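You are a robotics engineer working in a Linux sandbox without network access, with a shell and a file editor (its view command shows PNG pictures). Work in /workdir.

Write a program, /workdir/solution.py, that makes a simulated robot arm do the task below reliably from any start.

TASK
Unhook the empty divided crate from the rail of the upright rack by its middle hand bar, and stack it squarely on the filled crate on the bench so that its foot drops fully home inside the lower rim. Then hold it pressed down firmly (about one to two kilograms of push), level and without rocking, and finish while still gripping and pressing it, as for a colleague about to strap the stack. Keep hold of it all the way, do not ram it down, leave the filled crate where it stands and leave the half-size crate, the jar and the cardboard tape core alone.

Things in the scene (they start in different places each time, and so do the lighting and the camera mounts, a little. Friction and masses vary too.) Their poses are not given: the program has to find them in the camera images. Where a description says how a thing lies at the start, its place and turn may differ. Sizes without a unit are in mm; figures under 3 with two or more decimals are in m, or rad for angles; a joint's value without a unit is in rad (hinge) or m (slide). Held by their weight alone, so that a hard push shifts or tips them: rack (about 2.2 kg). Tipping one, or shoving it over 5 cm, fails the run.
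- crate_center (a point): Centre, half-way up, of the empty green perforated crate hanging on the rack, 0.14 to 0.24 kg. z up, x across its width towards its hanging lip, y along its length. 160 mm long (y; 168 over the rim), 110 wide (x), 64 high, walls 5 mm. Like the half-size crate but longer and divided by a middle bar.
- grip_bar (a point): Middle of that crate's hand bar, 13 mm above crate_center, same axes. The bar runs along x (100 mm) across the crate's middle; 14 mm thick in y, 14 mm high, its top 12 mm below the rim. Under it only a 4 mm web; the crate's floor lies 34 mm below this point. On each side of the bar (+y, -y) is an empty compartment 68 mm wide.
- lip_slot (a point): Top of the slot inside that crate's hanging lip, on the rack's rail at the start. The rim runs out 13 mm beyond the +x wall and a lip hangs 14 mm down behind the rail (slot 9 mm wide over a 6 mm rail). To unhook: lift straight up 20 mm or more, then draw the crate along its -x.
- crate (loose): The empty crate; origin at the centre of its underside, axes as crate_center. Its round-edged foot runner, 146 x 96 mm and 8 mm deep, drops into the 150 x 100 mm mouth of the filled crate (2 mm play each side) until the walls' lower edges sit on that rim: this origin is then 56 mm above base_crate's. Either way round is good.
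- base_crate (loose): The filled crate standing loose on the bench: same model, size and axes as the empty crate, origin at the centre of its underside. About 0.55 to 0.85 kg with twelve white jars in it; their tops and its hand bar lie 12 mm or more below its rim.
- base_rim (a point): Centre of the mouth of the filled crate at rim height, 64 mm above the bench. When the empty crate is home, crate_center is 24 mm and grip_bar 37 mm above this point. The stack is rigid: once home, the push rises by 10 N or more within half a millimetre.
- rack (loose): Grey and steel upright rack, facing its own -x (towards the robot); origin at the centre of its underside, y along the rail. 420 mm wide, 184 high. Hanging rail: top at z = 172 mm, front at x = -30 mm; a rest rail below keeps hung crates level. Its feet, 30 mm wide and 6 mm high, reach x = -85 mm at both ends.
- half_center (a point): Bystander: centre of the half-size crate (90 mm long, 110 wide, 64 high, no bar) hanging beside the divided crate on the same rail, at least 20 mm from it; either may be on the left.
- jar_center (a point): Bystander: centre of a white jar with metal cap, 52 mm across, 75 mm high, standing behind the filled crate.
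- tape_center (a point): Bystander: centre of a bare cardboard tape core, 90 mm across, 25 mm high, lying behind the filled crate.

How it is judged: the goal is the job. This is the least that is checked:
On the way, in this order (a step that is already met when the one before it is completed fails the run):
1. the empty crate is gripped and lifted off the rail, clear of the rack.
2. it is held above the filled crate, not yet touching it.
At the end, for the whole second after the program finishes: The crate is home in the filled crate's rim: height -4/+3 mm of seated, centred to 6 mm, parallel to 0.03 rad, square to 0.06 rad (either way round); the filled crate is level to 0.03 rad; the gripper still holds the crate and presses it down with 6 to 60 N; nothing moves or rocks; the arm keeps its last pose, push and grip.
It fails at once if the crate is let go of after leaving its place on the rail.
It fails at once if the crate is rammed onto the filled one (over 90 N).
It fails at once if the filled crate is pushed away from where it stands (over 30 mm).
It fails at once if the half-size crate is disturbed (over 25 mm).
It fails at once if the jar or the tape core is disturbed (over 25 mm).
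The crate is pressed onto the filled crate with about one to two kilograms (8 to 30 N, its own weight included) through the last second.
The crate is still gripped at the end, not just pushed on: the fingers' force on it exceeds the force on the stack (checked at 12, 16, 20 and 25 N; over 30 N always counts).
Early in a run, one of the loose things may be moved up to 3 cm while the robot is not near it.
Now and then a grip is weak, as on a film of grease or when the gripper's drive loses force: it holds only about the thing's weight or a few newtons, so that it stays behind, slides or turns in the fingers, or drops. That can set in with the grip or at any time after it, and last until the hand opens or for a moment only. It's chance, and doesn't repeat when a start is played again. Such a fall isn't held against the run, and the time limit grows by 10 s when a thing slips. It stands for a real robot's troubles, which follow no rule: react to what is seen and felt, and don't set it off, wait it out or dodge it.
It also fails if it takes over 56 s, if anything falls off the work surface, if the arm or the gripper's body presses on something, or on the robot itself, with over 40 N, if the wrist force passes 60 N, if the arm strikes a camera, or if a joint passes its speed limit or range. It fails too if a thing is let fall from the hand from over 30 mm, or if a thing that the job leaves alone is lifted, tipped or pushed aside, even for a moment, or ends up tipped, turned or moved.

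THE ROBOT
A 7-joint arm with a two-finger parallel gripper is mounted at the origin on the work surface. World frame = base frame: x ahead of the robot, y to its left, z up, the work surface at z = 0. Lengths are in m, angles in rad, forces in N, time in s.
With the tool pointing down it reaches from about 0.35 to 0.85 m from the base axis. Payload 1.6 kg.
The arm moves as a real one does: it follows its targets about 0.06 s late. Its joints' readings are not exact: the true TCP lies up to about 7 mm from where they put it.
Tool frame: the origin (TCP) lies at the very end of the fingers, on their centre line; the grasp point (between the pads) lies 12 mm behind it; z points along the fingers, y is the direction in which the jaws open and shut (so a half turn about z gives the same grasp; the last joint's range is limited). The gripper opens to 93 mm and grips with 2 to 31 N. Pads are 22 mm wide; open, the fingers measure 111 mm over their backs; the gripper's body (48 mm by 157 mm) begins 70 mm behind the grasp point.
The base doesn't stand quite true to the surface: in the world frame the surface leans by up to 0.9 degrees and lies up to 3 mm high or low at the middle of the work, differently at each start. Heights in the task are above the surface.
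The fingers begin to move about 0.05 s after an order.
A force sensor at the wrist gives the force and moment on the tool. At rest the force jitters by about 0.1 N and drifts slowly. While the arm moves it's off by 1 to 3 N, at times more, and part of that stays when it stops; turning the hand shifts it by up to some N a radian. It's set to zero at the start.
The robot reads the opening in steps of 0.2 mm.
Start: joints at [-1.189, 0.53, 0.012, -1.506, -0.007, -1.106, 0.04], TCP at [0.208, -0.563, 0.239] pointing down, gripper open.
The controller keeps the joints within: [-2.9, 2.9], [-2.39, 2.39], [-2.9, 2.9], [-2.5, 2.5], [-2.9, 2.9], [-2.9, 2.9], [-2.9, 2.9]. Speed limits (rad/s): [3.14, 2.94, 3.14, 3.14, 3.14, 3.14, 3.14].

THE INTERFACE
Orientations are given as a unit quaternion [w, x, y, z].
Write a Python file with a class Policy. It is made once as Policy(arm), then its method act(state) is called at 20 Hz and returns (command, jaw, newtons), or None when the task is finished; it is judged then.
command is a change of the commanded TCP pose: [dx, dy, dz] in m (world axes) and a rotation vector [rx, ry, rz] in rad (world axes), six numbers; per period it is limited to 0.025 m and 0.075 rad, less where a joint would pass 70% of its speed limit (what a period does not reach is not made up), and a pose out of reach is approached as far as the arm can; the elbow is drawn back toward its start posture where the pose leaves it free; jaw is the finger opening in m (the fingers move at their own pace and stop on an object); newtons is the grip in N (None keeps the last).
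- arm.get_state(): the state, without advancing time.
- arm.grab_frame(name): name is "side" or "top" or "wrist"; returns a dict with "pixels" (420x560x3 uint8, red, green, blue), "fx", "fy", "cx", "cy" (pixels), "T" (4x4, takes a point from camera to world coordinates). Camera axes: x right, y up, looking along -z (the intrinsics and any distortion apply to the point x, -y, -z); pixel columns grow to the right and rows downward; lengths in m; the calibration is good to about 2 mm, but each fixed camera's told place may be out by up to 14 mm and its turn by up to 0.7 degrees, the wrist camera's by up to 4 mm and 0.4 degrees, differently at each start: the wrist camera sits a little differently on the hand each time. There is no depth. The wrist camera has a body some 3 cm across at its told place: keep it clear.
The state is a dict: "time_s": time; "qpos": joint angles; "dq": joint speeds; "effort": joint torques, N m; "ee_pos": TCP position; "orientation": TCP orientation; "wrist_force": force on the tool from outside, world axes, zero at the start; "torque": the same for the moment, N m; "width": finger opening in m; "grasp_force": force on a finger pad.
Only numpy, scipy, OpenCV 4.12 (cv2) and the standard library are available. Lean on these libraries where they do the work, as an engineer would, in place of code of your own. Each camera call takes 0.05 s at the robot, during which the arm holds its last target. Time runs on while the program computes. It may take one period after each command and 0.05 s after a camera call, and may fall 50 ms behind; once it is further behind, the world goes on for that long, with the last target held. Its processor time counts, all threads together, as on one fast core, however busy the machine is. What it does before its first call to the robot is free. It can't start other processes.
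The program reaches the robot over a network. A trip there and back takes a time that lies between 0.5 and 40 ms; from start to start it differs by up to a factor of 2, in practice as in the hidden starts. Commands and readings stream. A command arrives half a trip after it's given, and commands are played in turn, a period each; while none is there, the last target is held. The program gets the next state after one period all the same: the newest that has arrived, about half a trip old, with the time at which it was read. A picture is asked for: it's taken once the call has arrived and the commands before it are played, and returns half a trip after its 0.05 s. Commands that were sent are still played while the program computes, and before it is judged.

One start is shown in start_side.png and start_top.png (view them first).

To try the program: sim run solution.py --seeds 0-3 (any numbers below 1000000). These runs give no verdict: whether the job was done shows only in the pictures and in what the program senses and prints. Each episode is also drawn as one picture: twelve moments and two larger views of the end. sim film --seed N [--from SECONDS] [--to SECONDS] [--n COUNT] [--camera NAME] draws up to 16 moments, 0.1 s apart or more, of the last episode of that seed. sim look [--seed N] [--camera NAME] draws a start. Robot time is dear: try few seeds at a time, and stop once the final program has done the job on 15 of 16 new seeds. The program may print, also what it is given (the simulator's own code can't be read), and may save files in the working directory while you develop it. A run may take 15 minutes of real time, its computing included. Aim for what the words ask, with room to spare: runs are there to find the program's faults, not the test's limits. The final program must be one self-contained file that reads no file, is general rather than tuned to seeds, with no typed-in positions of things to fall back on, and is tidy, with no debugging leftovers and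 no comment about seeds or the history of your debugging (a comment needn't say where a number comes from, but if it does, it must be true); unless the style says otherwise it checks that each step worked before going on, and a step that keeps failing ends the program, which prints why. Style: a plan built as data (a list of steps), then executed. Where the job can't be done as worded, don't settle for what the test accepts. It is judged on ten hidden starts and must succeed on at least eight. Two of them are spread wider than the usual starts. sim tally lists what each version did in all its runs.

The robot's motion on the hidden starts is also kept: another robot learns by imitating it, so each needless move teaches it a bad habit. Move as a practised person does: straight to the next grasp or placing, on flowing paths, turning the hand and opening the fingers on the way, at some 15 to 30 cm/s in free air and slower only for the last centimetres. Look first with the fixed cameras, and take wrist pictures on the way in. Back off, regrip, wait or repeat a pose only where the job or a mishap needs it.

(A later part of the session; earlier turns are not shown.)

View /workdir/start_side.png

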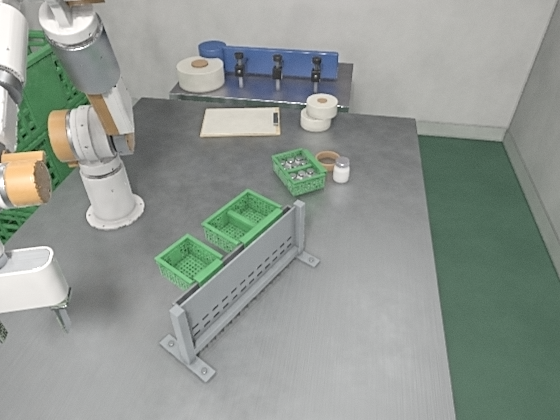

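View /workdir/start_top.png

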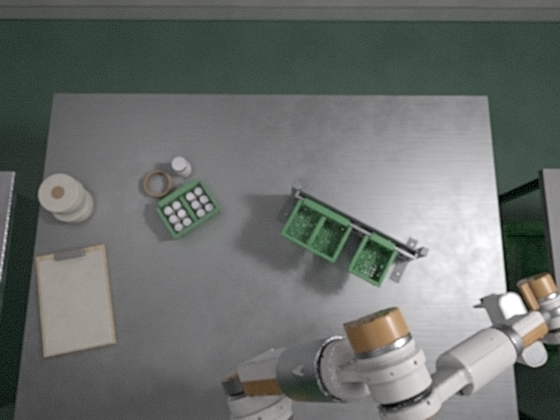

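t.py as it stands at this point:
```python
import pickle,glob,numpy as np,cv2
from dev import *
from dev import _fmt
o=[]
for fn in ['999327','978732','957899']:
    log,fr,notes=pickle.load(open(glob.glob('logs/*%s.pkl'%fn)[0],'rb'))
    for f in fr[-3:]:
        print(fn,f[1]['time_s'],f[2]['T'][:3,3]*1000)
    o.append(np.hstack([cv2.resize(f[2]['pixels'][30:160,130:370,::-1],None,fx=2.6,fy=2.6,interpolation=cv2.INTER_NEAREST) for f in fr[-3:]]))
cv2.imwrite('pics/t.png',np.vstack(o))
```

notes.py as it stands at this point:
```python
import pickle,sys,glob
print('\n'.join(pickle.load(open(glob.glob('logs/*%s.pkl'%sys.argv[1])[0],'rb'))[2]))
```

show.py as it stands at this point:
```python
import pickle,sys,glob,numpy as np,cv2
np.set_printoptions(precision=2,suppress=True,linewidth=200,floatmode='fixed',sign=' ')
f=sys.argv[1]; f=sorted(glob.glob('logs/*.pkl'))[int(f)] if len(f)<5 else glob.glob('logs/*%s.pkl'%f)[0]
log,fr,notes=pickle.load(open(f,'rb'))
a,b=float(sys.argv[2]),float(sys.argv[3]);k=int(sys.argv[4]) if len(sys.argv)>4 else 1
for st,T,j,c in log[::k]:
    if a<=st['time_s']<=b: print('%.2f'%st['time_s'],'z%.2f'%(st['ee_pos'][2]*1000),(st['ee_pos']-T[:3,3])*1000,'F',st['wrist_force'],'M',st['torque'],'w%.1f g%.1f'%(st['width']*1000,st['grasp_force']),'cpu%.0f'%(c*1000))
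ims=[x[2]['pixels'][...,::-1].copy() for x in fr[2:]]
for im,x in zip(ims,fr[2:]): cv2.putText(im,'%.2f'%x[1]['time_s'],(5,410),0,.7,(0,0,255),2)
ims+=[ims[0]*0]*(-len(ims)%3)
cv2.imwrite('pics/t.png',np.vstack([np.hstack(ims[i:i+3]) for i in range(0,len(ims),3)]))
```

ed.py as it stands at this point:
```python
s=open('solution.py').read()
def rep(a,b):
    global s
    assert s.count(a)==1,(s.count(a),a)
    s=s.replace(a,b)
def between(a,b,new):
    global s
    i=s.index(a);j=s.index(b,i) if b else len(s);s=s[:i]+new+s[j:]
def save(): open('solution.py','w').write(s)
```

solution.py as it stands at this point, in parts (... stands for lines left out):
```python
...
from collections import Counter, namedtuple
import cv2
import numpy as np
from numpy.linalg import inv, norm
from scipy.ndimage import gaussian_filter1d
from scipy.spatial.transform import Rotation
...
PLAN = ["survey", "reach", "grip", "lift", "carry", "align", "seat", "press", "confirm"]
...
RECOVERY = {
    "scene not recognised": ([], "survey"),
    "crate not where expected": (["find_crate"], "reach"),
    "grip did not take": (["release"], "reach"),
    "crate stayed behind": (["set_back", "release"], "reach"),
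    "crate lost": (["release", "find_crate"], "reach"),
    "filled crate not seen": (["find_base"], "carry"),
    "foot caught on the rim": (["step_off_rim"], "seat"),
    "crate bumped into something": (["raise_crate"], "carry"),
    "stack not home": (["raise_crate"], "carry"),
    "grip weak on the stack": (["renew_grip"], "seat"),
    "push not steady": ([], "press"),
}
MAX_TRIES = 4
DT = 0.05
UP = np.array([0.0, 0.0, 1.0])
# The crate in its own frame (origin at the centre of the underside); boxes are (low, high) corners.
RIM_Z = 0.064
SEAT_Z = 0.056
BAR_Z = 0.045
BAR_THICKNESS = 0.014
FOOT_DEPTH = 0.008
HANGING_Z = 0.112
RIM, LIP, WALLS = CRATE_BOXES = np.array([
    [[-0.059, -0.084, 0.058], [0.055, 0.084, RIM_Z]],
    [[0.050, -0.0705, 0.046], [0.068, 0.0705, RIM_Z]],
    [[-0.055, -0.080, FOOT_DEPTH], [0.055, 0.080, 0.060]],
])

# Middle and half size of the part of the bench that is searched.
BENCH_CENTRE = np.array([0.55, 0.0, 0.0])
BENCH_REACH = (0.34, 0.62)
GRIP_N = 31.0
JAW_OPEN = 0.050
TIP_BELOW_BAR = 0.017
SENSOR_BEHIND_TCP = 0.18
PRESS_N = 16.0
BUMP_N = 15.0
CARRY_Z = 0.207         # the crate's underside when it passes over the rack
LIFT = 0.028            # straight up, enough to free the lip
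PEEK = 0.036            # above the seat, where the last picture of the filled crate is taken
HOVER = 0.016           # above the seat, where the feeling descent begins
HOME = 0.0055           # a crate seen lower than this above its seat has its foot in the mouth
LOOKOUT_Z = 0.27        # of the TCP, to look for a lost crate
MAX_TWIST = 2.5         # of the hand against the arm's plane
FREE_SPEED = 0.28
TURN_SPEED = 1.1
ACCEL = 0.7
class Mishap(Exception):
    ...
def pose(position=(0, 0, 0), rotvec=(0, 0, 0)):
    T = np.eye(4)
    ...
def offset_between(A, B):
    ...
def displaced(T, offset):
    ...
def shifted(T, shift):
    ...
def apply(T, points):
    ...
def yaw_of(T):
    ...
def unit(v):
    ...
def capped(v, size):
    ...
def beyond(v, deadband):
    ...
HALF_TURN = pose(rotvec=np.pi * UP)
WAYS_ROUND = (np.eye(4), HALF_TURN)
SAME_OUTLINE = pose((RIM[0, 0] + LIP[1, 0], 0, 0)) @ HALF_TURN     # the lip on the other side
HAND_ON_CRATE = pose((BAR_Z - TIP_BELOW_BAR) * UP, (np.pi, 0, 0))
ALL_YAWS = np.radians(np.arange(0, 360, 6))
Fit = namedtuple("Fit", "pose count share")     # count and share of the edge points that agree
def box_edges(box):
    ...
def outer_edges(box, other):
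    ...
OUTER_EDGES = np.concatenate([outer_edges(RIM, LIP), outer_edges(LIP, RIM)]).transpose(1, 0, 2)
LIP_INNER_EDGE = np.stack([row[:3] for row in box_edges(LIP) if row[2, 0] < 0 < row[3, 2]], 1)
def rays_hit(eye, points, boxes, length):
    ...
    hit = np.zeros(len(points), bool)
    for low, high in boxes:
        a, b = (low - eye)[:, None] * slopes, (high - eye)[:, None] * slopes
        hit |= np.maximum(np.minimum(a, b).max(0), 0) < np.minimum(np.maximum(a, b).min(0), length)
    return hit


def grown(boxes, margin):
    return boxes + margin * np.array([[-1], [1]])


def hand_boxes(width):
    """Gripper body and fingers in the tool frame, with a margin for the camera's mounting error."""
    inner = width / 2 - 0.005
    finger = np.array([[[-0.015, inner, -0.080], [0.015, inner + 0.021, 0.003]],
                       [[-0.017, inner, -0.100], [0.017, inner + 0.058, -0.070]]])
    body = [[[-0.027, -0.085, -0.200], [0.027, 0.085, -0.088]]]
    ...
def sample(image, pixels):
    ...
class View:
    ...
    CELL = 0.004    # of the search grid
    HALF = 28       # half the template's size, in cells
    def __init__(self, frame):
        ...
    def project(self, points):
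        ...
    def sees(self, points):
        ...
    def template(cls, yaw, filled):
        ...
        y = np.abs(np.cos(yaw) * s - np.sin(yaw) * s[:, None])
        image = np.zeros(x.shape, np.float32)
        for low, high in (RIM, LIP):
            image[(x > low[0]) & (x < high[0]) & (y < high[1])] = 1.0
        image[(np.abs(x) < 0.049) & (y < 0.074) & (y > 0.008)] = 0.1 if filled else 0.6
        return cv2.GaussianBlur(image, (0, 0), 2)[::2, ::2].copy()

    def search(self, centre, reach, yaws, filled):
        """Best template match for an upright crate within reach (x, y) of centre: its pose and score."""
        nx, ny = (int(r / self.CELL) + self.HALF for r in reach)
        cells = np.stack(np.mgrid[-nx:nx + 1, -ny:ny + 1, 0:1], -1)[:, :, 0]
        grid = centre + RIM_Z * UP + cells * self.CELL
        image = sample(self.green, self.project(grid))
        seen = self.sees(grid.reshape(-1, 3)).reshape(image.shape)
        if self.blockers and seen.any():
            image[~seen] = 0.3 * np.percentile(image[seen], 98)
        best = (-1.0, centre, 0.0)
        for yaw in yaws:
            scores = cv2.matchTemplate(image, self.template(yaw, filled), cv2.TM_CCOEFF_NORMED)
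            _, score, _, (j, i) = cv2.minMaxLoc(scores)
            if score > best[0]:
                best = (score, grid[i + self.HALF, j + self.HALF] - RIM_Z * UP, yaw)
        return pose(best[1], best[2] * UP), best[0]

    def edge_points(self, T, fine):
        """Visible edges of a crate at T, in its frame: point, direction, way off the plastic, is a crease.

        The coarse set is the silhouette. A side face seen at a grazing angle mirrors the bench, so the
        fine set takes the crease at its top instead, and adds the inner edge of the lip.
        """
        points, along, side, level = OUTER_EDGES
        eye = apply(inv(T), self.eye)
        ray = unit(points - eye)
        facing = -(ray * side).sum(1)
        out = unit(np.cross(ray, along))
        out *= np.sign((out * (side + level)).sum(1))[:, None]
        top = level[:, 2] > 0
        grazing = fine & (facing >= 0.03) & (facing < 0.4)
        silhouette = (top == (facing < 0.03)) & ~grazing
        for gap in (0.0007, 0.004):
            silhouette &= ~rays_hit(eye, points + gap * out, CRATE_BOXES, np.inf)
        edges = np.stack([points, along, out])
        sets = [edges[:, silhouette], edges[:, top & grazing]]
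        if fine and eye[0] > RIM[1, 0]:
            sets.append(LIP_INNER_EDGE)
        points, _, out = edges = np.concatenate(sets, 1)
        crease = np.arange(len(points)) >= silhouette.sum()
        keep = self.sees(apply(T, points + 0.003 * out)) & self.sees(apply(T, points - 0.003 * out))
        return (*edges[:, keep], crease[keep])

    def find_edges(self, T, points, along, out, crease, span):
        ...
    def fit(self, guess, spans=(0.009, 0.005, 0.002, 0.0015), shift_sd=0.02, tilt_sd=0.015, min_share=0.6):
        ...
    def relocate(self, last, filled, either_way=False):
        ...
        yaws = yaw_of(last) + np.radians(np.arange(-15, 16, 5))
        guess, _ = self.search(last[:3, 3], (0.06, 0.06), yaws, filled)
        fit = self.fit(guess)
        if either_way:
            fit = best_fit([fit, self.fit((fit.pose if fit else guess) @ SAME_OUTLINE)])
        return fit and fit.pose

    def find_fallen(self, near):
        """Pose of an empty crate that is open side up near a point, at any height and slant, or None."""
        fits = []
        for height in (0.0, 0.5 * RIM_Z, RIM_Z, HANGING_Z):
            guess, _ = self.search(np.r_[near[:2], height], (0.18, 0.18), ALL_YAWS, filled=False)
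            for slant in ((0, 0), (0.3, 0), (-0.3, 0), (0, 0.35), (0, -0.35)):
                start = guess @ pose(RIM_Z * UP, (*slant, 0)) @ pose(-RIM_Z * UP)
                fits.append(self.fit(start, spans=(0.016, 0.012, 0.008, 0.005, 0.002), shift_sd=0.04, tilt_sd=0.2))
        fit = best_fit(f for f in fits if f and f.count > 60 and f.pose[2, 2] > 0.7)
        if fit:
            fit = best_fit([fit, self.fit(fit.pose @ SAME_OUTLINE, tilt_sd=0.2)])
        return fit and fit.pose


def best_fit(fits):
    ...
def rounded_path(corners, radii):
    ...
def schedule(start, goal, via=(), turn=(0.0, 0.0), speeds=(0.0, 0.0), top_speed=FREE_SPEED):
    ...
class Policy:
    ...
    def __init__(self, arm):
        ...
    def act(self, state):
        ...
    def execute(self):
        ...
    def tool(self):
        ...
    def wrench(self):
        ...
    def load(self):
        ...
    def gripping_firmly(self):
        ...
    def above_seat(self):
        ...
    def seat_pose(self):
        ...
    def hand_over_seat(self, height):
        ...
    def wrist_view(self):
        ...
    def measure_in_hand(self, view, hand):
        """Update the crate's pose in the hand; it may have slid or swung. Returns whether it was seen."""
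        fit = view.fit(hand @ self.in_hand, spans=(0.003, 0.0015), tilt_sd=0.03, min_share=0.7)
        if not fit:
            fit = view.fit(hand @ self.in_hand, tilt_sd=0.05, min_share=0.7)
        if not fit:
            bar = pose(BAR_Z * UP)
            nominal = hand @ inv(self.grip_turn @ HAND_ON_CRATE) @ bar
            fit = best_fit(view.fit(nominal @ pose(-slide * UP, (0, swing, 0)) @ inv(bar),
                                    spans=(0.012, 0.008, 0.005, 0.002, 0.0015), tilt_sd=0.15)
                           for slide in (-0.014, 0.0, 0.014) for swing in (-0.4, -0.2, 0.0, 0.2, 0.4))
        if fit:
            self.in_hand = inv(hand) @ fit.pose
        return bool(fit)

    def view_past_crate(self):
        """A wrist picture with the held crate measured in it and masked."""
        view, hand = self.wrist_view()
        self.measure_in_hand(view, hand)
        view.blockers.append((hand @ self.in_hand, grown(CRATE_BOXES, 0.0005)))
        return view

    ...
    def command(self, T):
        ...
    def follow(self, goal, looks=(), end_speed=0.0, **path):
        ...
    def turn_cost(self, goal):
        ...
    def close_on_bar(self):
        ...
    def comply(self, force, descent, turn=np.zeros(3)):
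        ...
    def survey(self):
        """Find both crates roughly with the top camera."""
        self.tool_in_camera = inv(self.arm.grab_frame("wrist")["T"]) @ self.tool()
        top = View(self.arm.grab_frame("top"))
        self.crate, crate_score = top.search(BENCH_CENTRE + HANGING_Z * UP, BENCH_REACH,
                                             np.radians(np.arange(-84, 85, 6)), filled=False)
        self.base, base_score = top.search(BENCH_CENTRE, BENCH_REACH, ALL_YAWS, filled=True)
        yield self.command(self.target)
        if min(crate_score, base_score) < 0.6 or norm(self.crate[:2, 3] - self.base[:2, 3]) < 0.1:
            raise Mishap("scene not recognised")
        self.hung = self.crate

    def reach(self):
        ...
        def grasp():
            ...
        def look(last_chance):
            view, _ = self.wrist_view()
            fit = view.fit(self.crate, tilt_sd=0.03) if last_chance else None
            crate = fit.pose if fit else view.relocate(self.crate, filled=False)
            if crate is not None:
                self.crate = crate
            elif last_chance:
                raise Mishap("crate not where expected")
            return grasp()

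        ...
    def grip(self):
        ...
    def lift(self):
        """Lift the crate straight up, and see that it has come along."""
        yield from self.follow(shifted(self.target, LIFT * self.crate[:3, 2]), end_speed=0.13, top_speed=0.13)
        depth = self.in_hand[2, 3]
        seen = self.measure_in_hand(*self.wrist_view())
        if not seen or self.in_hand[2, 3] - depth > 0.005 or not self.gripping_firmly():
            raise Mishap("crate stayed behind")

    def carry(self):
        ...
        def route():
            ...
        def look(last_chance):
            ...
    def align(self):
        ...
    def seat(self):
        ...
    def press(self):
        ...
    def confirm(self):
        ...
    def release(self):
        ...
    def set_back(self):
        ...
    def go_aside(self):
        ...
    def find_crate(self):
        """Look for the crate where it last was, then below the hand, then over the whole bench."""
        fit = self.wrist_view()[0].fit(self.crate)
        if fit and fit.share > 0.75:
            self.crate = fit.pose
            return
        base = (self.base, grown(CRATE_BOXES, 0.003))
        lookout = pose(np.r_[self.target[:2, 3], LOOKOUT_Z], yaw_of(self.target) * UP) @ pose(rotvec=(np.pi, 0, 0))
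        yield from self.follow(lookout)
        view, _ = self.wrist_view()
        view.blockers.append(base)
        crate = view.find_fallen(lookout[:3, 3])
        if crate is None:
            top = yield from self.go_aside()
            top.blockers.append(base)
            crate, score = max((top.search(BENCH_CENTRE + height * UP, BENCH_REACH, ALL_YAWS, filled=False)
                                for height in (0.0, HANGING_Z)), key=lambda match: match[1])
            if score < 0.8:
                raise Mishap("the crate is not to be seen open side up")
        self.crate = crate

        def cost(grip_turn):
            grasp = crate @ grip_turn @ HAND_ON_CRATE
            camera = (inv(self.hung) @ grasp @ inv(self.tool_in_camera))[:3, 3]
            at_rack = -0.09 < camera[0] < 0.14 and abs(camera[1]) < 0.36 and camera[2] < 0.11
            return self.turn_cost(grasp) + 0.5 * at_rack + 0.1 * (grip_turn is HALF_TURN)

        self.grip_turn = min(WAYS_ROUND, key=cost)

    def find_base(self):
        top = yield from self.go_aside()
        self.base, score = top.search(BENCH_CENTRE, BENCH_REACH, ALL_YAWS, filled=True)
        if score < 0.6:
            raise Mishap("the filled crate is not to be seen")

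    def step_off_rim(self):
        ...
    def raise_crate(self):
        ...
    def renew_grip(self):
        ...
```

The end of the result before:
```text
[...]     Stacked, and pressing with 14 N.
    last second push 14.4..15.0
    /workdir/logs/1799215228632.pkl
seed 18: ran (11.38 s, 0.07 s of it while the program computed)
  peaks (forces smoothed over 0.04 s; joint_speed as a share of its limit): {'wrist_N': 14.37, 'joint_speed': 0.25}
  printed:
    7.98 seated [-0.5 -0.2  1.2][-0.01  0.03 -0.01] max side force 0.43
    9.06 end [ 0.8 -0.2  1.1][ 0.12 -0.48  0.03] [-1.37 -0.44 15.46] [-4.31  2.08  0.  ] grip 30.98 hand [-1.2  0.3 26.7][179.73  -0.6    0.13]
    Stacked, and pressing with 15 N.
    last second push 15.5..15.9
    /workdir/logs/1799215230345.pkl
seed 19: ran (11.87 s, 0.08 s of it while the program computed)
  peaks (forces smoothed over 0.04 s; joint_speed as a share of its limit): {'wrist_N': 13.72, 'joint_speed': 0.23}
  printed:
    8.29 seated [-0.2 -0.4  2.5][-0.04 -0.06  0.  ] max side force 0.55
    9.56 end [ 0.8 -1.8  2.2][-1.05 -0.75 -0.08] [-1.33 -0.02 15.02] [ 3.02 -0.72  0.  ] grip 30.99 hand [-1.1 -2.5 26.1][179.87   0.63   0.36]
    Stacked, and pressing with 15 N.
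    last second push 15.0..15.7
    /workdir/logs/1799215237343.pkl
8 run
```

```bash
cd /workdir; cat > t.py <<'E'
import pickle,glob,numpy as np,cv2
from solution import *
np.set_printoptions(precision=3,suppress=True,linewidth=200)
seen=set()
for fn in sorted(glob.glob('logs/*.pkl')):
    log,fr,notes=pickle.load(open(fn,'rb'));f=fr[1][2];key=tuple(f['T'][:3,3].round(4))
    if key in seen: continue
    seen.add(key);r=[]
    for z,yaws,filled in ((HANGING_Z,np.radians(np.arange(-84,85,6)),False),(0,ALL_YAWS,True)):
        v=View(f);T,s=v.search(BENCH_CENTRE+z*UP,BENCH_REACH,yaws,filled);g=v.green.copy()
        def blank(box):
            v.green=g.copy();P=np.array([[x,y,zz] for x in box[:,0] for y in box[:,1] for zz in box[:,2]])
            cv2.fillConvexPoly(v.green,cv2.convexHull(v.project(apply(T,P)).astype('i4')),0)
            return v.search(BENCH_CENTRE+z*UP,BENCH_REACH,yaws,filled)
        s2=blank(np.array([[-.07,-.095,0],[.08,.095,.064]]))[1]
        T3,s3=blank(np.array([[-.08,-.095,0.06],[-.02,.095,.064]]))
        r+=[T[0,3],T[1,3],yaw_of(T),s,s2,s3,norm(T3[:3,3]-T[:3,3])]
    print(np.array(r[:7]),np.array(r[7:]))
E
python3 t.py; python3 notes.py 957209 | head -8; python3 show.py 957209 0 0
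```

View /workdir/pics/t.png

```text
[ 0.418 -0.428  0.     0.959  0.798  0.798  0.544] [0.658 0.084 0.419 0.928 0.717 0.737 0.006]
[0.534 0.212 0.314 0.918 0.805 0.805 0.361] [ 0.678 -0.14  -1.047  0.937  0.729  0.729  0.   ]
[ 0.446 -0.22   0.105  0.954  0.821  0.821  0.391] [0.626 0.156 2.827 0.93  0.739 0.739 0.423]
[ 0.61   0.224 -0.628  0.894  0.811  0.811  0.366] [ 0.682 -0.152 -0.838  0.931  0.764  0.764  0.402]
[ 0.434 -0.404 -0.105  0.955  0.793  0.793  0.73 ] [ 0.562  0.356 -1.571  0.931  0.737  0.737  0.799]
[0.43  0.36  0.105 0.959 0.761 0.761 0.535] [ 0.566 -0.18  -0.314  0.937  0.734  0.737  0.   ]
[0.59  0.248 0.105 0.956 0.79  0.79  0.461] [ 0.642 -0.232 -0.628  0.912  0.734  0.734  0.509]
[ 0.402 -0.36  -0.314  0.953  0.81   0.81   0.514] [ 0.646  0.12  -0.524  0.945  0.757  0.757  0.558]
[ 0.53   0.008 -0.105  0.957  0.806  0.806  0.209] [0.582 0.24  0.209 0.945 0.743 0.743 0.229]
[ 0.482  0.092 -0.314  0.965  0.818  0.818  0.284] [ 0.574 -0.196 -0.419  0.933  0.757  0.757  0.305]
[0.43  0.24  0.105 0.961 0.797 0.797 0.567] [ 0.63  -0.32   1.361  0.935  0.741  0.741  0.617]
[ 0.502  0.268 -0.628  0.905  0.795  0.795  0.367] [ 0.694 -0.068 -2.409  0.93   0.7    0.709  0.   ]
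[ 0.526 -0.328 -0.314  0.938  0.798  0.798  0.42 ] [0.534 0.104 1.257 0.942 0.745 0.745 0.464]
[ 0.574 -0.204  0.209  0.957  0.789  0.789  0.442] [0.558 0.26  1.361 0.943 0.724 0.746 0.004]
[ 0.446 -0.236 -0.419  0.958  0.765  0.765  0.433] [0.59  0.204 1.047 0.905 0.744 0.744 0.474]
[ 0.494  0.328 -0.419  0.928  0.73   0.717  0.512] [ 0.642 -0.18  -2.723  0.947  0.712  0.754  0.004]
[ 0.466 -0.32   0.105  0.94   0.759  0.759  0.521] [0.526 0.224 1.466 0.922 0.734 0.734 0.573]
[0.454 0.148 0.209 0.957 0.775 0.775 0.413] [ 0.546 -0.288  2.304  0.923  0.74   0.74   0.458]
[ 0.502 -0.012 -0.105  0.962  0.788  0.788  0.236] [0.59  0.244 0.419 0.915 0.74  0.74  0.26 ]
[ 0.446 -0.032  0.209  0.95   0.793  0.793  0.303] [0.694 0.204 1.152 0.924 0.744 0.744 0.331]
0.00 survey
0.24 reach
1.44   fit Fit([ 436.2 -403.3  109.6][ 0.26 -0.85 -3.3 ] n162 share 0.99) [  2.2   0.7  -2.4   4.  -15.  -40.1]
2.01   fit Fit([ 435.  -402.   108.6][ 0.79 -0.72 -3.36] n145 share 0.89) [-1.3  1.4 -1.   9.4  1.8 -0.9]
2.52 grip
2.77 lift
3.12   fit NONE 
3.12   fit held share 0.71 [-0.3  1.5 -1.2 -2.7 -3.4  1.7]
0.00 z238.03 [ 0.00  0.00  0.00] F [ 0.00  0.00  0.00] M [-0.00  0.00  0.01] w93.2 g0.0 cpu223
```

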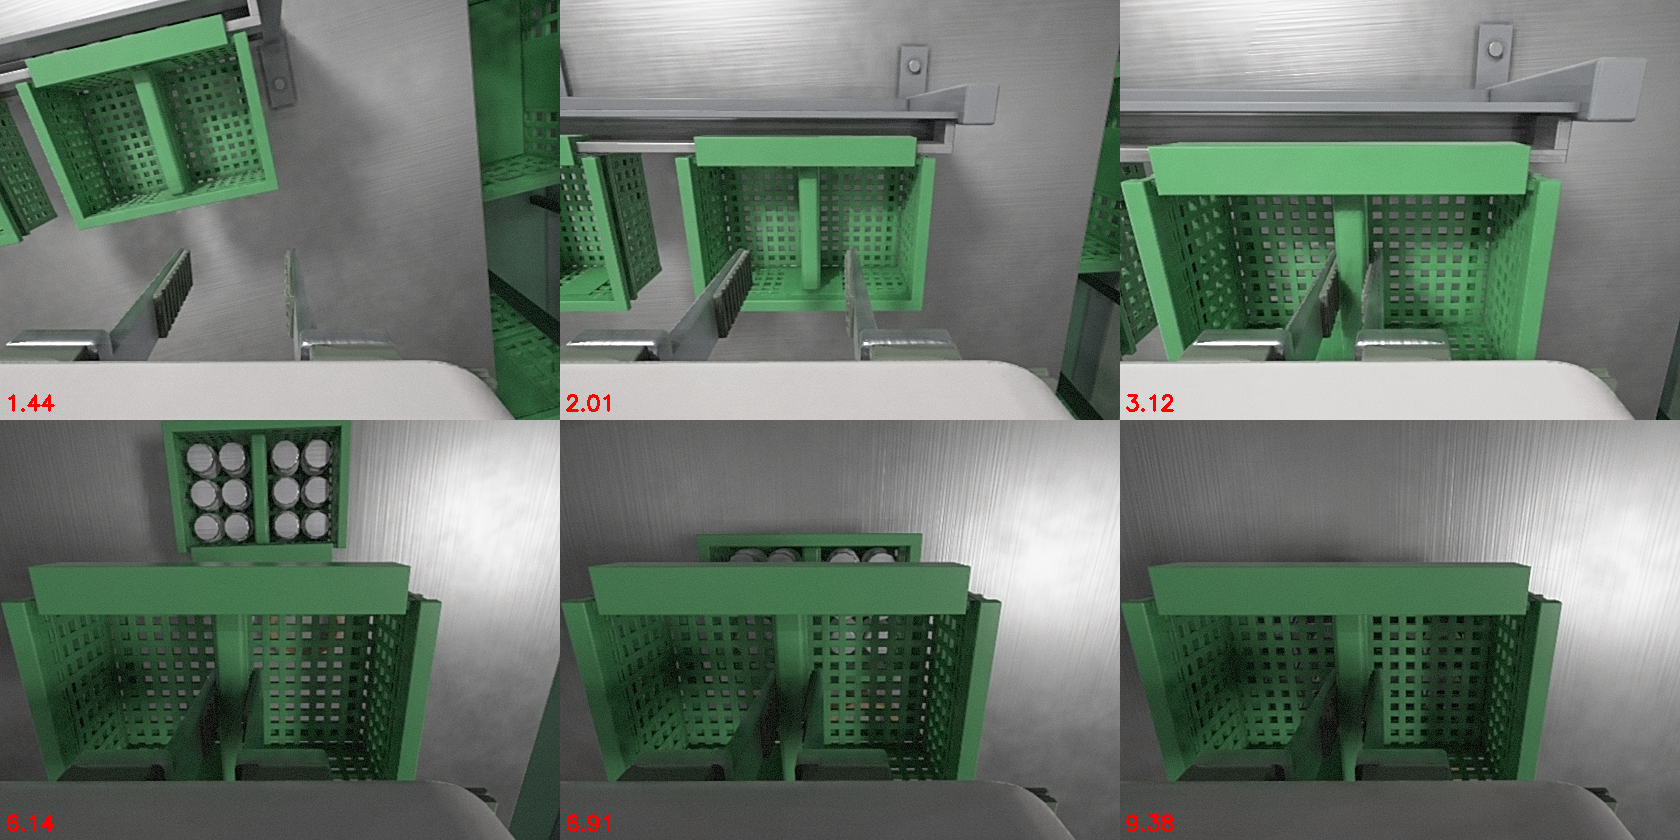

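```bash
cd /workdir; python3 - <<'E'
from ed import *
rep('''    def search(self, centre, reach, yaws, filled):
        """Best template match for an upright crate within reach (x, y) of centre: its pose and score."""
''','''    def search(self, centre, reach, yaws, filled, other=None):
        """Best template match for an upright crate within reach (x, y) of centre: its pose and score.

        The place where the other crate stands, if given, is left out.
        """
''')
rep('''        best = (-1.0, centre, 0.0)
''','''        places = grid[self.HALF:-self.HALF, self.HALF:-self.HALF] - RIM_Z * UP
        free = other is None or norm(places[..., :2] - other[:2, 3], axis=2) > 0.09
        best = (-1.0, centre, 0.0)
''')
rep("cv2.minMaxLoc(scores)","cv2.minMaxLoc(scores * free)")
rep("grid[i + self.HALF, j + self.HALF] - RIM_Z * UP, yaw","places[i, j], yaw")
rep("def find_fallen(self, near):","def find_fallen(self, near, base):")
rep("(0.18, 0.18), ALL_YAWS, filled=False)","""(0.18, 0.18), ALL_YAWS, filled=False,
                                   other=base if height < RIM_Z else None)""")
rep("f.count > 60 and f.pose[2, 2] > 0.7)","""f.count > 60 and f.pose[2, 2] > 0.7
                       and norm(f.pose[:3, 3] - base[:3, 3]) > 0.04)""")
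rep("BENCH_REACH, ALL_YAWS, filled=True)\n        yield","BENCH_REACH, ALL_YAWS, filled=True, other=self.crate)\n        yield")
rep(" < 0.6 or norm(self.crate[:2, 3] - self.base[:2, 3]) < 0.1:"," < 0.6:")
rep("        base = (self.base, grown(CRATE_BOXES, 0.003))\n","")
rep('''        view, _ = self.wrist_view()
        view.blockers.append(base)
        crate = view.find_fallen(lookout[:3, 3])
''','''        crate = self.wrist_view()[0].find_fallen(lookout[:3, 3], self.base)
''')
rep("            top.blockers.append(base)\n","")
rep("""ALL_YAWS, filled=False)
                                for height in (0.0, HANGING_Z)), key=lambda match: match[1])
            if score < 0.8:""","""ALL_YAWS, False, self.base)
                                for height in (0.0, HANGING_Z)), key=lambda match: match[1])
            if score < 0.85:""")
rep("tilt_sd=0.05, min_share=0.7)","tilt_sd=0.05)")
rep('''"""Update the crate's pose in the hand; it may have slid or swung. Returns whether it was seen."""''','''"""Update the crate's pose in the hand; it may have slid or swung."""''')
rep("        return bool(fit)\n","")
rep("        seen = self.measure_in_hand","        self.measure_in_hand")
rep("if not seen or self.in_hand","if self.in_hand")
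rep('''def grown(boxes, margin):
    return boxes + margin * np.array([[-1], [1]])


''','')
rep("grown(CRATE_BOXES, 0.0005)","CRATE_BOXES")
save()
E
cat > faults.py <<'E'
# development only: stand-ins for slips
def _tamper(s,c):
    t=s.state['time_s'];step,jaw,n=c;f=s.__dict__.setdefault('F',{})
    if 'on' not in f and s.cur==WHEN and t-s.t0>=AFTER: f['on']=t;s.note('FAULT',KIND)
    if 'on' in f and 'off' not in f:
        if KIND=='drop':
            if t-f['on']<0.3: jaw=0.02
            else: f['off']=t
        if KIND=='weak':
            n=2.0
            if jaw>0.01: f['off']=t
        if KIND=='miss':
            s.base=s.base@pose(SHIFT);f['off']=t;s.__dict__['extra']=s.base[:3,:3]@SHIFT/5;f['n']=5
    if f.get('n'): f['n']-=1;step=step+np.r_[s.extra,0,0,0];s.target=shifted(s.target,s.extra)
    return step,jaw,n
Policy.tamper=_tamper
E
cat > fr.sh <<'E'
cat solution.py devtail.py faults.py > devf.py; echo "KIND='$1';WHEN='$2';AFTER=$3;SHIFT=np.array([$5])" >> devf.py; echo "== $*"; sim run devf.py --seeds $4 | grep -v 'fit NONE'
E
sh fr.sh drop carry 1.6 3-3; sh fr.sh drop lift 0 1-1; sh fr.sh weak carry 1.5 12-12; sh fr.sh miss align 0.6 13-13 0.007,0.002,0
```

```text
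== drop carry 1.6 3-3
seed 3: stopped at 8.17 s: the force at the wrist passed 60 N (8.17 s, 0.38 s of it while the program computed)
  peaks (forces smoothed over 0.04 s; joint_speed as a share of its limit): {'wrist_N': 63.21, 'joint_speed': 0.63}
  printed:
    4.85 FAULT drop
    4.95 GRASP 0.00 15.80
    5.3 s, carry: crate lost
    8.1 s, reach: crate not where expected
seed 3 drawn, picture: /workdir/pics/film_39_3.png
1 run
== drop lift 0 1-1
seed 1: ran (13.07 s, 0.08 s of it while the program computed)
  peaks (forces smoothed over 0.04 s; joint_speed as a share of its limit): {'wrist_N': 27.39, 'joint_speed': 0.34}
  printed:
    3.06 FAULT drop
    3.16 GRASP 0.00 16.49
    3.4 s, lift: crate stayed behind
    3.7 s, set_back: crate lost
    4.74 GRASP 31.00 13.74
    9.84 seated [ 0.2 -0.1  1.6][-0.01 -0.06  0.  ] max side force 0.60
    10.76 end [0.1 0.6 1.1][ 0.86  0.13 -0.11] [-1.22  0.6  13.48] [-3.37 -0.49  0.  ] grip 31.00 hand [-0.  -3.3 27.5][-179.78   -0.4     0.15]
    Stacked, and pressing with 13 N.
    last second push 10.0..13.5
    /workdir/logs/1799215373574.pkl
seed 1 drawn, picture: /workdir/pics/film_40_1.png
1 run
== weak carry 1.5 12-12
seed 12: ran (11.62 s)
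  peaks (forces smoothed over 0.04 s; joint_speed as a share of its limit): {'wrist_N': 16.69, 'joint_speed': 0.23}
  printed:
    4.67 FAULT weak
    4.72 GRASP 2.00 13.97
    7.82 seated [-0.2  0.1  1.6][-0.   -0.03  0.  ] max side force 0.52
    7.8 s, press: grip weak on the stack
    8.38 GRASP 31.00 13.74
    8.48 seated [ 0.8 -0.6  0.7][-1.14 -0.5   0.01] max side force 0.75
    9.30 end [1.3 0.5 1.4][-1.01 -0.74 -0.08] [-1.41  0.38 14.1 ] [-10.39  -4.25   0.  ] grip 31.00 hand [ 0.8 -1.  27.8][-179.77    0.22    0.06]
    Stacked, and pressing with 14 N.
    last second push 14.0..14.5
    /workdir/logs/1799215399033.pkl
seed 12 drawn, picture: /workdir/pics/film_41_12.png
1 run
== miss align 0.6 13-13 0.007,0.002,0
seed 13: ran (14.04 s, 0.07 s of it while the program computed)
  peaks (forces smoothed over 0.04 s; joint_speed as a share of its limit): {'wrist_N': 16.28, 'joint_speed': 0.21}
  printed:
    7.04 FAULT miss
    8.1 s, seat: foot caught on the rim
    9.3 s, seat: foot caught on the rim
    10.14 seated [-4.7 -4.8  4.9][ 0.49 -0.45 -0.02] max side force 2.20
    11.72 end [-4.3 -4.8  0.2][ 0.48 -1.18 -0.1 ] [-1.03  0.47 15.43] [-5.49 -0.18  0.  ] grip 30.97 hand [-0.2  1.4 28.4][-179.74    0.52    0.19]
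    Stacked, and pressing with 15 N.
    last second push 15.2..15.9
    /workdir/logs/1799215425820.pkl
seed 13 drawn, picture: /workdir/pics/film_42_13.png
1 run
```

```bash
cd /workdir; sim film --seed 3 --from 4.8 --to 8.2 --n 12 --camera side; cp $(ls -t pics/*.png | head -1) pics/a.png; sim film --seed 3 --from 4.8 --to 8.2 --n 12 --camera wrist;  cp $(ls -t pics/*.png | head -1) pics/b.png; python3 show.py 373574 10.2 12 2; python3 show.py 373574 3.2 5 1;  python3 show.py 425820 7.4 10.5 2
```

View /workdir/pics/a.png

View /workdir/pics/b.png

```text
picture: /workdir/pics/part_0_3.png
picture: /workdir/pics/part_1_3.png
10.24 z81.97 [ 1.38  0.39  2.51] F [-1.75 -0.23 11.62] M [ 0.01  0.43 -0.06] w13.7 g31.0 cpu0
10.34 z81.96 [ 1.62  0.38  2.58] F [-2.20  0.72 13.07] M [ 0.16  0.53 -0.06] w13.7 g31.0 cpu1
10.44 z81.97 [ 1.88  0.33  2.63] F [-1.98  0.95 13.23] M [ 0.21  0.50 -0.05] w13.7 g31.0 cpu0
10.61 z81.97 [ 1.88  0.32  2.63] F [-1.31  1.09 12.09] M [ 0.20  0.36 -0.04] w13.7 g31.0 cpu0
10.71 z81.97 [ 1.88  0.33  2.63] F [-0.87  1.05 11.56] M [ 0.21  0.31 -0.04] w13.7 g31.0 cpu1
10.81 z81.98 [ 1.88  0.33  2.64] F [-0.84  0.93 10.61] M [ 0.20  0.25 -0.04] w13.7 g31.0 cpu0
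10.91 z81.98 [ 1.88  0.33  2.64] F [-0.16  0.98  9.74] M [ 0.20  0.19 -0.04] w13.7 g31.0 cpu0
11.01 z81.99 [ 1.88  0.33  2.65] F [-0.13  0.92  8.81] M [ 0.20  0.14 -0.04] w13.7 g31.0 cpu0
11.11 z81.99 [ 1.88  0.32  2.65] F [ 0.46  1.14  8.29] M [ 0.20  0.10 -0.04] w13.7 g31.0 cpu0
11.21 z81.99 [ 1.88  0.33  2.65] F [ 0.55  1.01  8.41] M [ 0.21  0.05 -0.04] w13.7 g31.0 cpu0
11.31 z81.99 [ 1.87  0.32  2.65] F [ 0.84  1.15  8.29] M [ 0.21  0.00 -0.04] w13.7 g31.0 cpu0
11.41 z82.00 [ 1.87  0.33  2.66] F [ 1.20  1.10  8.30] M [ 0.22 -0.04 -0.05] w13.7 g31.0 cpu0
11.51 z81.98 [ 1.87  0.33  2.65] F [ 1.41  1.17  8.67] M [ 0.24 -0.07 -0.04] w13.7 g31.0 cpu0
11.61 z81.99 [ 1.87  0.32  2.66] F [ 1.28  1.25  8.63] M [ 0.25 -0.10 -0.05] w13.7 g31.0 cpu0
11.71 z81.99 [ 1.87  0.33  2.65] F [ 1.43  1.29  8.76] M [ 0.24 -0.07 -0.05] w13.7 g31.0 cpu0
3.21 z142.89 [-0.23 -0.01 -8.10] F [ 0.77  0.68 -1.04] M [ 0.01 -0.01  0.01] w18.8 g0.0 cpu0
3.26 z144.98 [ -0.42   0.16 -11.69] F [ 0.62  0.96 -0.76] M [ 0.01  0.00  0.02] w19.5 g0.0 cpu0
3.31 z148.75 [ -0.58   0.27 -13.65] F [ 0.03  1.23 -0.89] M [ 0.01  0.00  0.01] w19.9 g0.0 cpu0
3.36 z154.21 [ -0.50   0.23 -13.91] F [-0.73  0.83 -0.67] M [ 0.01  0.01  0.01] w19.9 g0.0 cpu0
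3.41 z160.73 [-0.08  0.02 -6.67] F [ 0.73  0.44  0.08] M [ 0.00  0.00  0.01] w19.9 g0.0 cpu287
3.61 z171.89 [ 1.57 -0.98  6.48] F [ 0.21  0.81 -0.14] M [ 0.00  0.00  0.01] w19.9 g0.0 cpu0
3.66 z170.21 [ 1.01 -0.37  6.79] F [-0.06  0.74 -0.27] M [ 0.02  0.01  0.01] w16.5 g0.0 cpu0
3.71 z167.90 [ 0.85 -0.14  4.48] F [ 0.41  0.89 -0.18] M [ 0.02  0.00  0.02] w6.9 g0.0 cpu0
3.76 z165.33 [ 0.48 -0.25  1.91] F [-1.96  5.13 29.96] M [ 0.86  0.37  0.01] w2.5 g17.1 cpu1
3.81 z165.31 [ 0.88 -1.63  1.89] F [-2.67 -9.67 15.73] M [-1.81  0.60  0.06] w5.3 g7.9 cpu0
3.86 z165.49 [ 1.73 -3.82  2.07] F [ 1.98 -6.54  6.42] M [-1.24 -0.29  0.02] w16.0 g3.2 cpu0
3.91 z164.60 [ 0.53 -2.23  1.17] F [-1.13  0.91  0.14] M [ 0.02  0.06  0.01] w29.5 g0.0 cpu0
3.96 z163.65 [-0.10 -0.84  1.13] F [ 0.01  1.03 -0.44] M [ 0.02 -0.01  0.01] w42.1 g0.0 cpu43
4.14 z163.00 [-0.25 -0.22  2.68] F [ 0.19  0.87  0.10] M [ 0.00  0.00  0.01] w49.9 g0.0 cpu1
4.19 z162.90 [-0.01 -0.78  6.44] F [-0.24  0.72  0.27] M [ 0.01  0.01  0.01] w49.9 g0.0 cpu0
4.24 z162.07 [ 0.86 -1.77 10.26] F [ 0.31  0.73  0.50] M [ 0.00 -0.01  0.01] w49.9 g0.0 cpu0
4.29 z159.58 [ 1.43 -2.60 12.42] F [ 0.51  0.67  0.81] M [-0.01 -0.01  0.02] w49.9 g0.0 cpu0
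4.34 z155.22 [ 1.25 -2.63 11.92] F [ 0.53  0.37  0.67] M [-0.00 -0.01  0.02] w49.9 g0.0 cpu0
4.39 z149.79 [ 0.47 -1.83  8.68] F [ 0.09  0.63  0.81] M [ 0.00 -0.00  0.02] w49.9 g0.0 cpu0
4.44 z144.49 [-0.49 -0.69  4.29] F [ 0.12  0.51 -0.02] M [ 0.02 -0.00  0.01] w49.9 g0.0 cpu0
4.49 z140.53 [-1.27  0.32  0.33] F [ 0.07  1.33 -0.38] M [ 0.01  0.00  0.01] w49.9 g0.0 cpu0
4.54 z138.57 [-1.48  0.76 -1.63] F [ 0.19  0.88 -0.46] M [ 0.01  0.00  0.01] w49.9 g0.0 cpu0
4.59 z138.24 [-1.49  0.85 -1.96] F [ 0.24  0.79 -0.42] M [ 0.01 -0.01  0.01] w46.5 g0.0 cpu0
4.64 z138.74 [-1.32  0.70 -1.46] F [ 0.38  0.68  0.06] M [ 0.01  0.01  0.01] w35.7 g0.0 cpu0
4.69 z139.50 [-0.89  0.41 -0.70] F [ 0.33  0.42 -0.17] M [ 0.01 -0.00  0.01] w22.2 g0.0 cpu0
4.74 z140.12 [-0.64  0.07 -0.92] F [-0.18  0.60 -1.82] M [ 0.01  0.21 -0.02] w13.7 g31.0 cpu0
4.79 z140.30 [-0.66  0.11 -2.64] F [-0.01  0.66 -2.23] M [-0.02  0.04 -0.03] w13.7 g31.0 cpu0
4.84 z140.66 [-0.67  0.20 -5.65] F [ 0.47  0.76 -2.84] M [-0.00 -0.02 -0.03] w13.7 g31.0 cpu0
4.89 z141.83 [-0.67  0.36 -9.24] F [ 0.76  0.94 -3.16] M [ 0.01 -0.07 -0.03] w13.7 g31.0 cpu0
4.94 z144.33 [ -0.66   0.50 -12.42] F [ 1.05  0.90 -3.09] M [ 0.01 -0.09 -0.03] w13.7 g31.0 cpu0
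4.99 z148.51 [ -0.60   0.53 -13.97] F [ 0.44  0.49 -2.75] M [ 0.01 -0.08 -0.03] w13.7 g31.0 cpu0
7.49 z94.91 [-0.08  0.48  1.64] F [ 0.82  0.06  0.59] M [ 0.25  0.06 -0.01] w13.7 g31.0 cpu0
7.59 z94.34 [ 0.15  0.23  1.40] F [ 0.05  0.14  2.82] M [ 0.40  0.32  0.05] w13.7 g31.1 cpu0
7.69 z94.13 [ 0.27  0.14  1.20] F [-0.31 -0.08  4.03] M [ 0.42  0.40  0.06] w13.7 g31.1 cpu0
7.79 z94.04 [ 0.31  0.06  0.95] F [-0.33  0.11  4.52] M [ 0.45  0.40  0.06] w13.7 g31.1 cpu0
7.89 z94.04 [ 0.31  0.04  0.85] F [-0.02  0.02  4.24] M [ 0.46  0.36  0.05] w13.7 g31.1 cpu0
7.99 z94.03 [ 0.30  0.03  0.71] F [ 0.00 -0.09  4.30] M [ 0.45  0.33  0.04] w13.7 g31.1 cpu1
8.09 z94.01 [ 0.30  0.02  0.53] F [ 0.12 -0.00  4.48] M [ 0.44  0.34  0.05] w13.7 g31.1 cpu0
8.27 z94.03 [ 0.24  0.02 -1.53] F [ 0.56  0.08  4.46] M [ 0.48  0.27  0.02] w13.7 g31.1 cpu0
8.37 z94.53 [-1.18  2.07 -1.95] F [ 1.04  1.03  0.95] M [ 0.44  0.03 -0.04] w13.7 g31.0 cpu0
8.47 z95.80 [-1.62  1.10  0.02] F [ 0.62 -0.29 -2.00] M [-0.00  0.02  0.03] w13.7 g31.0 cpu0
8.57 z96.31 [-0.57 -0.60  1.88] F [ 0.89 -0.24 -1.64] M [-0.00 -0.00  0.01] w13.7 g31.0 cpu0
8.67 z95.39 [-0.20 -0.90  2.29] F [ 1.06 -0.21 -1.76] M [ 0.01  0.01  0.02] w13.7 g31.0 cpu2
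8.77 z94.18 [ 0.05 -0.86  1.36] F [ 0.43 -2.36  4.27] M [-0.05  0.26  0.09] w13.7 g31.1 cpu0
8.87 z93.84 [ 0.29 -0.81  0.61] F [-0.99 -2.34  6.86] M [ 0.02  0.50  0.12] w13.7 g31.1 cpu0
8.97 z94.02 [ 0.35 -0.55  0.48] F [-0.30 -1.86  4.85] M [ 0.03  0.33  0.10] w13.7 g31.1 cpu0
9.07 z94.18 [ 0.26 -0.36  0.71] F [ 0.47 -1.98  3.16] M [ 0.02  0.22  0.08] w13.7 g31.1 cpu0
9.17 z94.33 [ 0.20 -0.22  1.13] F [ 0.76 -1.25  2.42] M [-0.03  0.15  0.07] w13.7 g31.0 cpu0
9.27 z94.17 [ 0.21 -0.15  1.11] F [ 0.72 -2.02  3.52] M [-0.03  0.16  0.07] w13.7 g31.1 cpu0
9.44 z93.88 [ 0.26 -0.27 -1.26] F [ 0.35 -2.09  5.20] M [ 0.02  0.23  0.08] w13.7 g31.1 cpu0
9.54 z94.28 [-1.10  1.79 -1.77] F [ 0.85 -1.70  1.84] M [ 0.04  0.08  0.04] w13.7 g31.0 cpu0
9.64 z95.40 [-1.60  2.16  0.01] F [ 0.42 -0.03 -1.66] M [ 0.03  0.03  0.03] w13.7 g31.0 cpu0
9.74 z95.92 [-0.62  1.03  1.76] F [ 0.76  0.03 -1.17] M [ 0.04 -0.01  0.03] w13.7 g31.0 cpu2
9.84 z95.04 [-0.22 -0.18  2.16] F [ 0.92 -0.27 -1.73] M [ 0.01  0.01  0.02] w13.7 g31.0 cpu0
9.94 z93.57 [-0.20 -0.39  1.96] F [ 0.69 -0.39 -1.27] M [-0.03  0.05  0.04] w13.7 g31.0 cpu0
10.04 z92.26 [-0.28 -0.72  1.62] F [-0.54 -2.11 -0.07] M [-0.28  0.26  0.11] w13.7 g31.0 cpu1
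10.14 z91.29 [-0.07 -0.62  1.60] F [-1.32 -2.08  1.20] M [-0.28  0.32  0.05] w13.7 g31.0 cpu0
10.24 z90.77 [ 0.63 -0.10  1.98] F [-2.07 -1.63  2.82] M [-0.33  0.40 -0.01] w13.7 g31.0 cpu0
10.34 z89.86 [ 1.03  0.28  2.13] F [-1.01 -0.99  0.49] M [-0.15  0.23 -0.05] w13.7 g31.0 cpu0
10.44 z88.74 [ 0.45  0.28  2.22] F [ 0.71 -0.72 -0.85] M [-0.04  0.04 -0.03] w13.7 g31.0 cpu0
```

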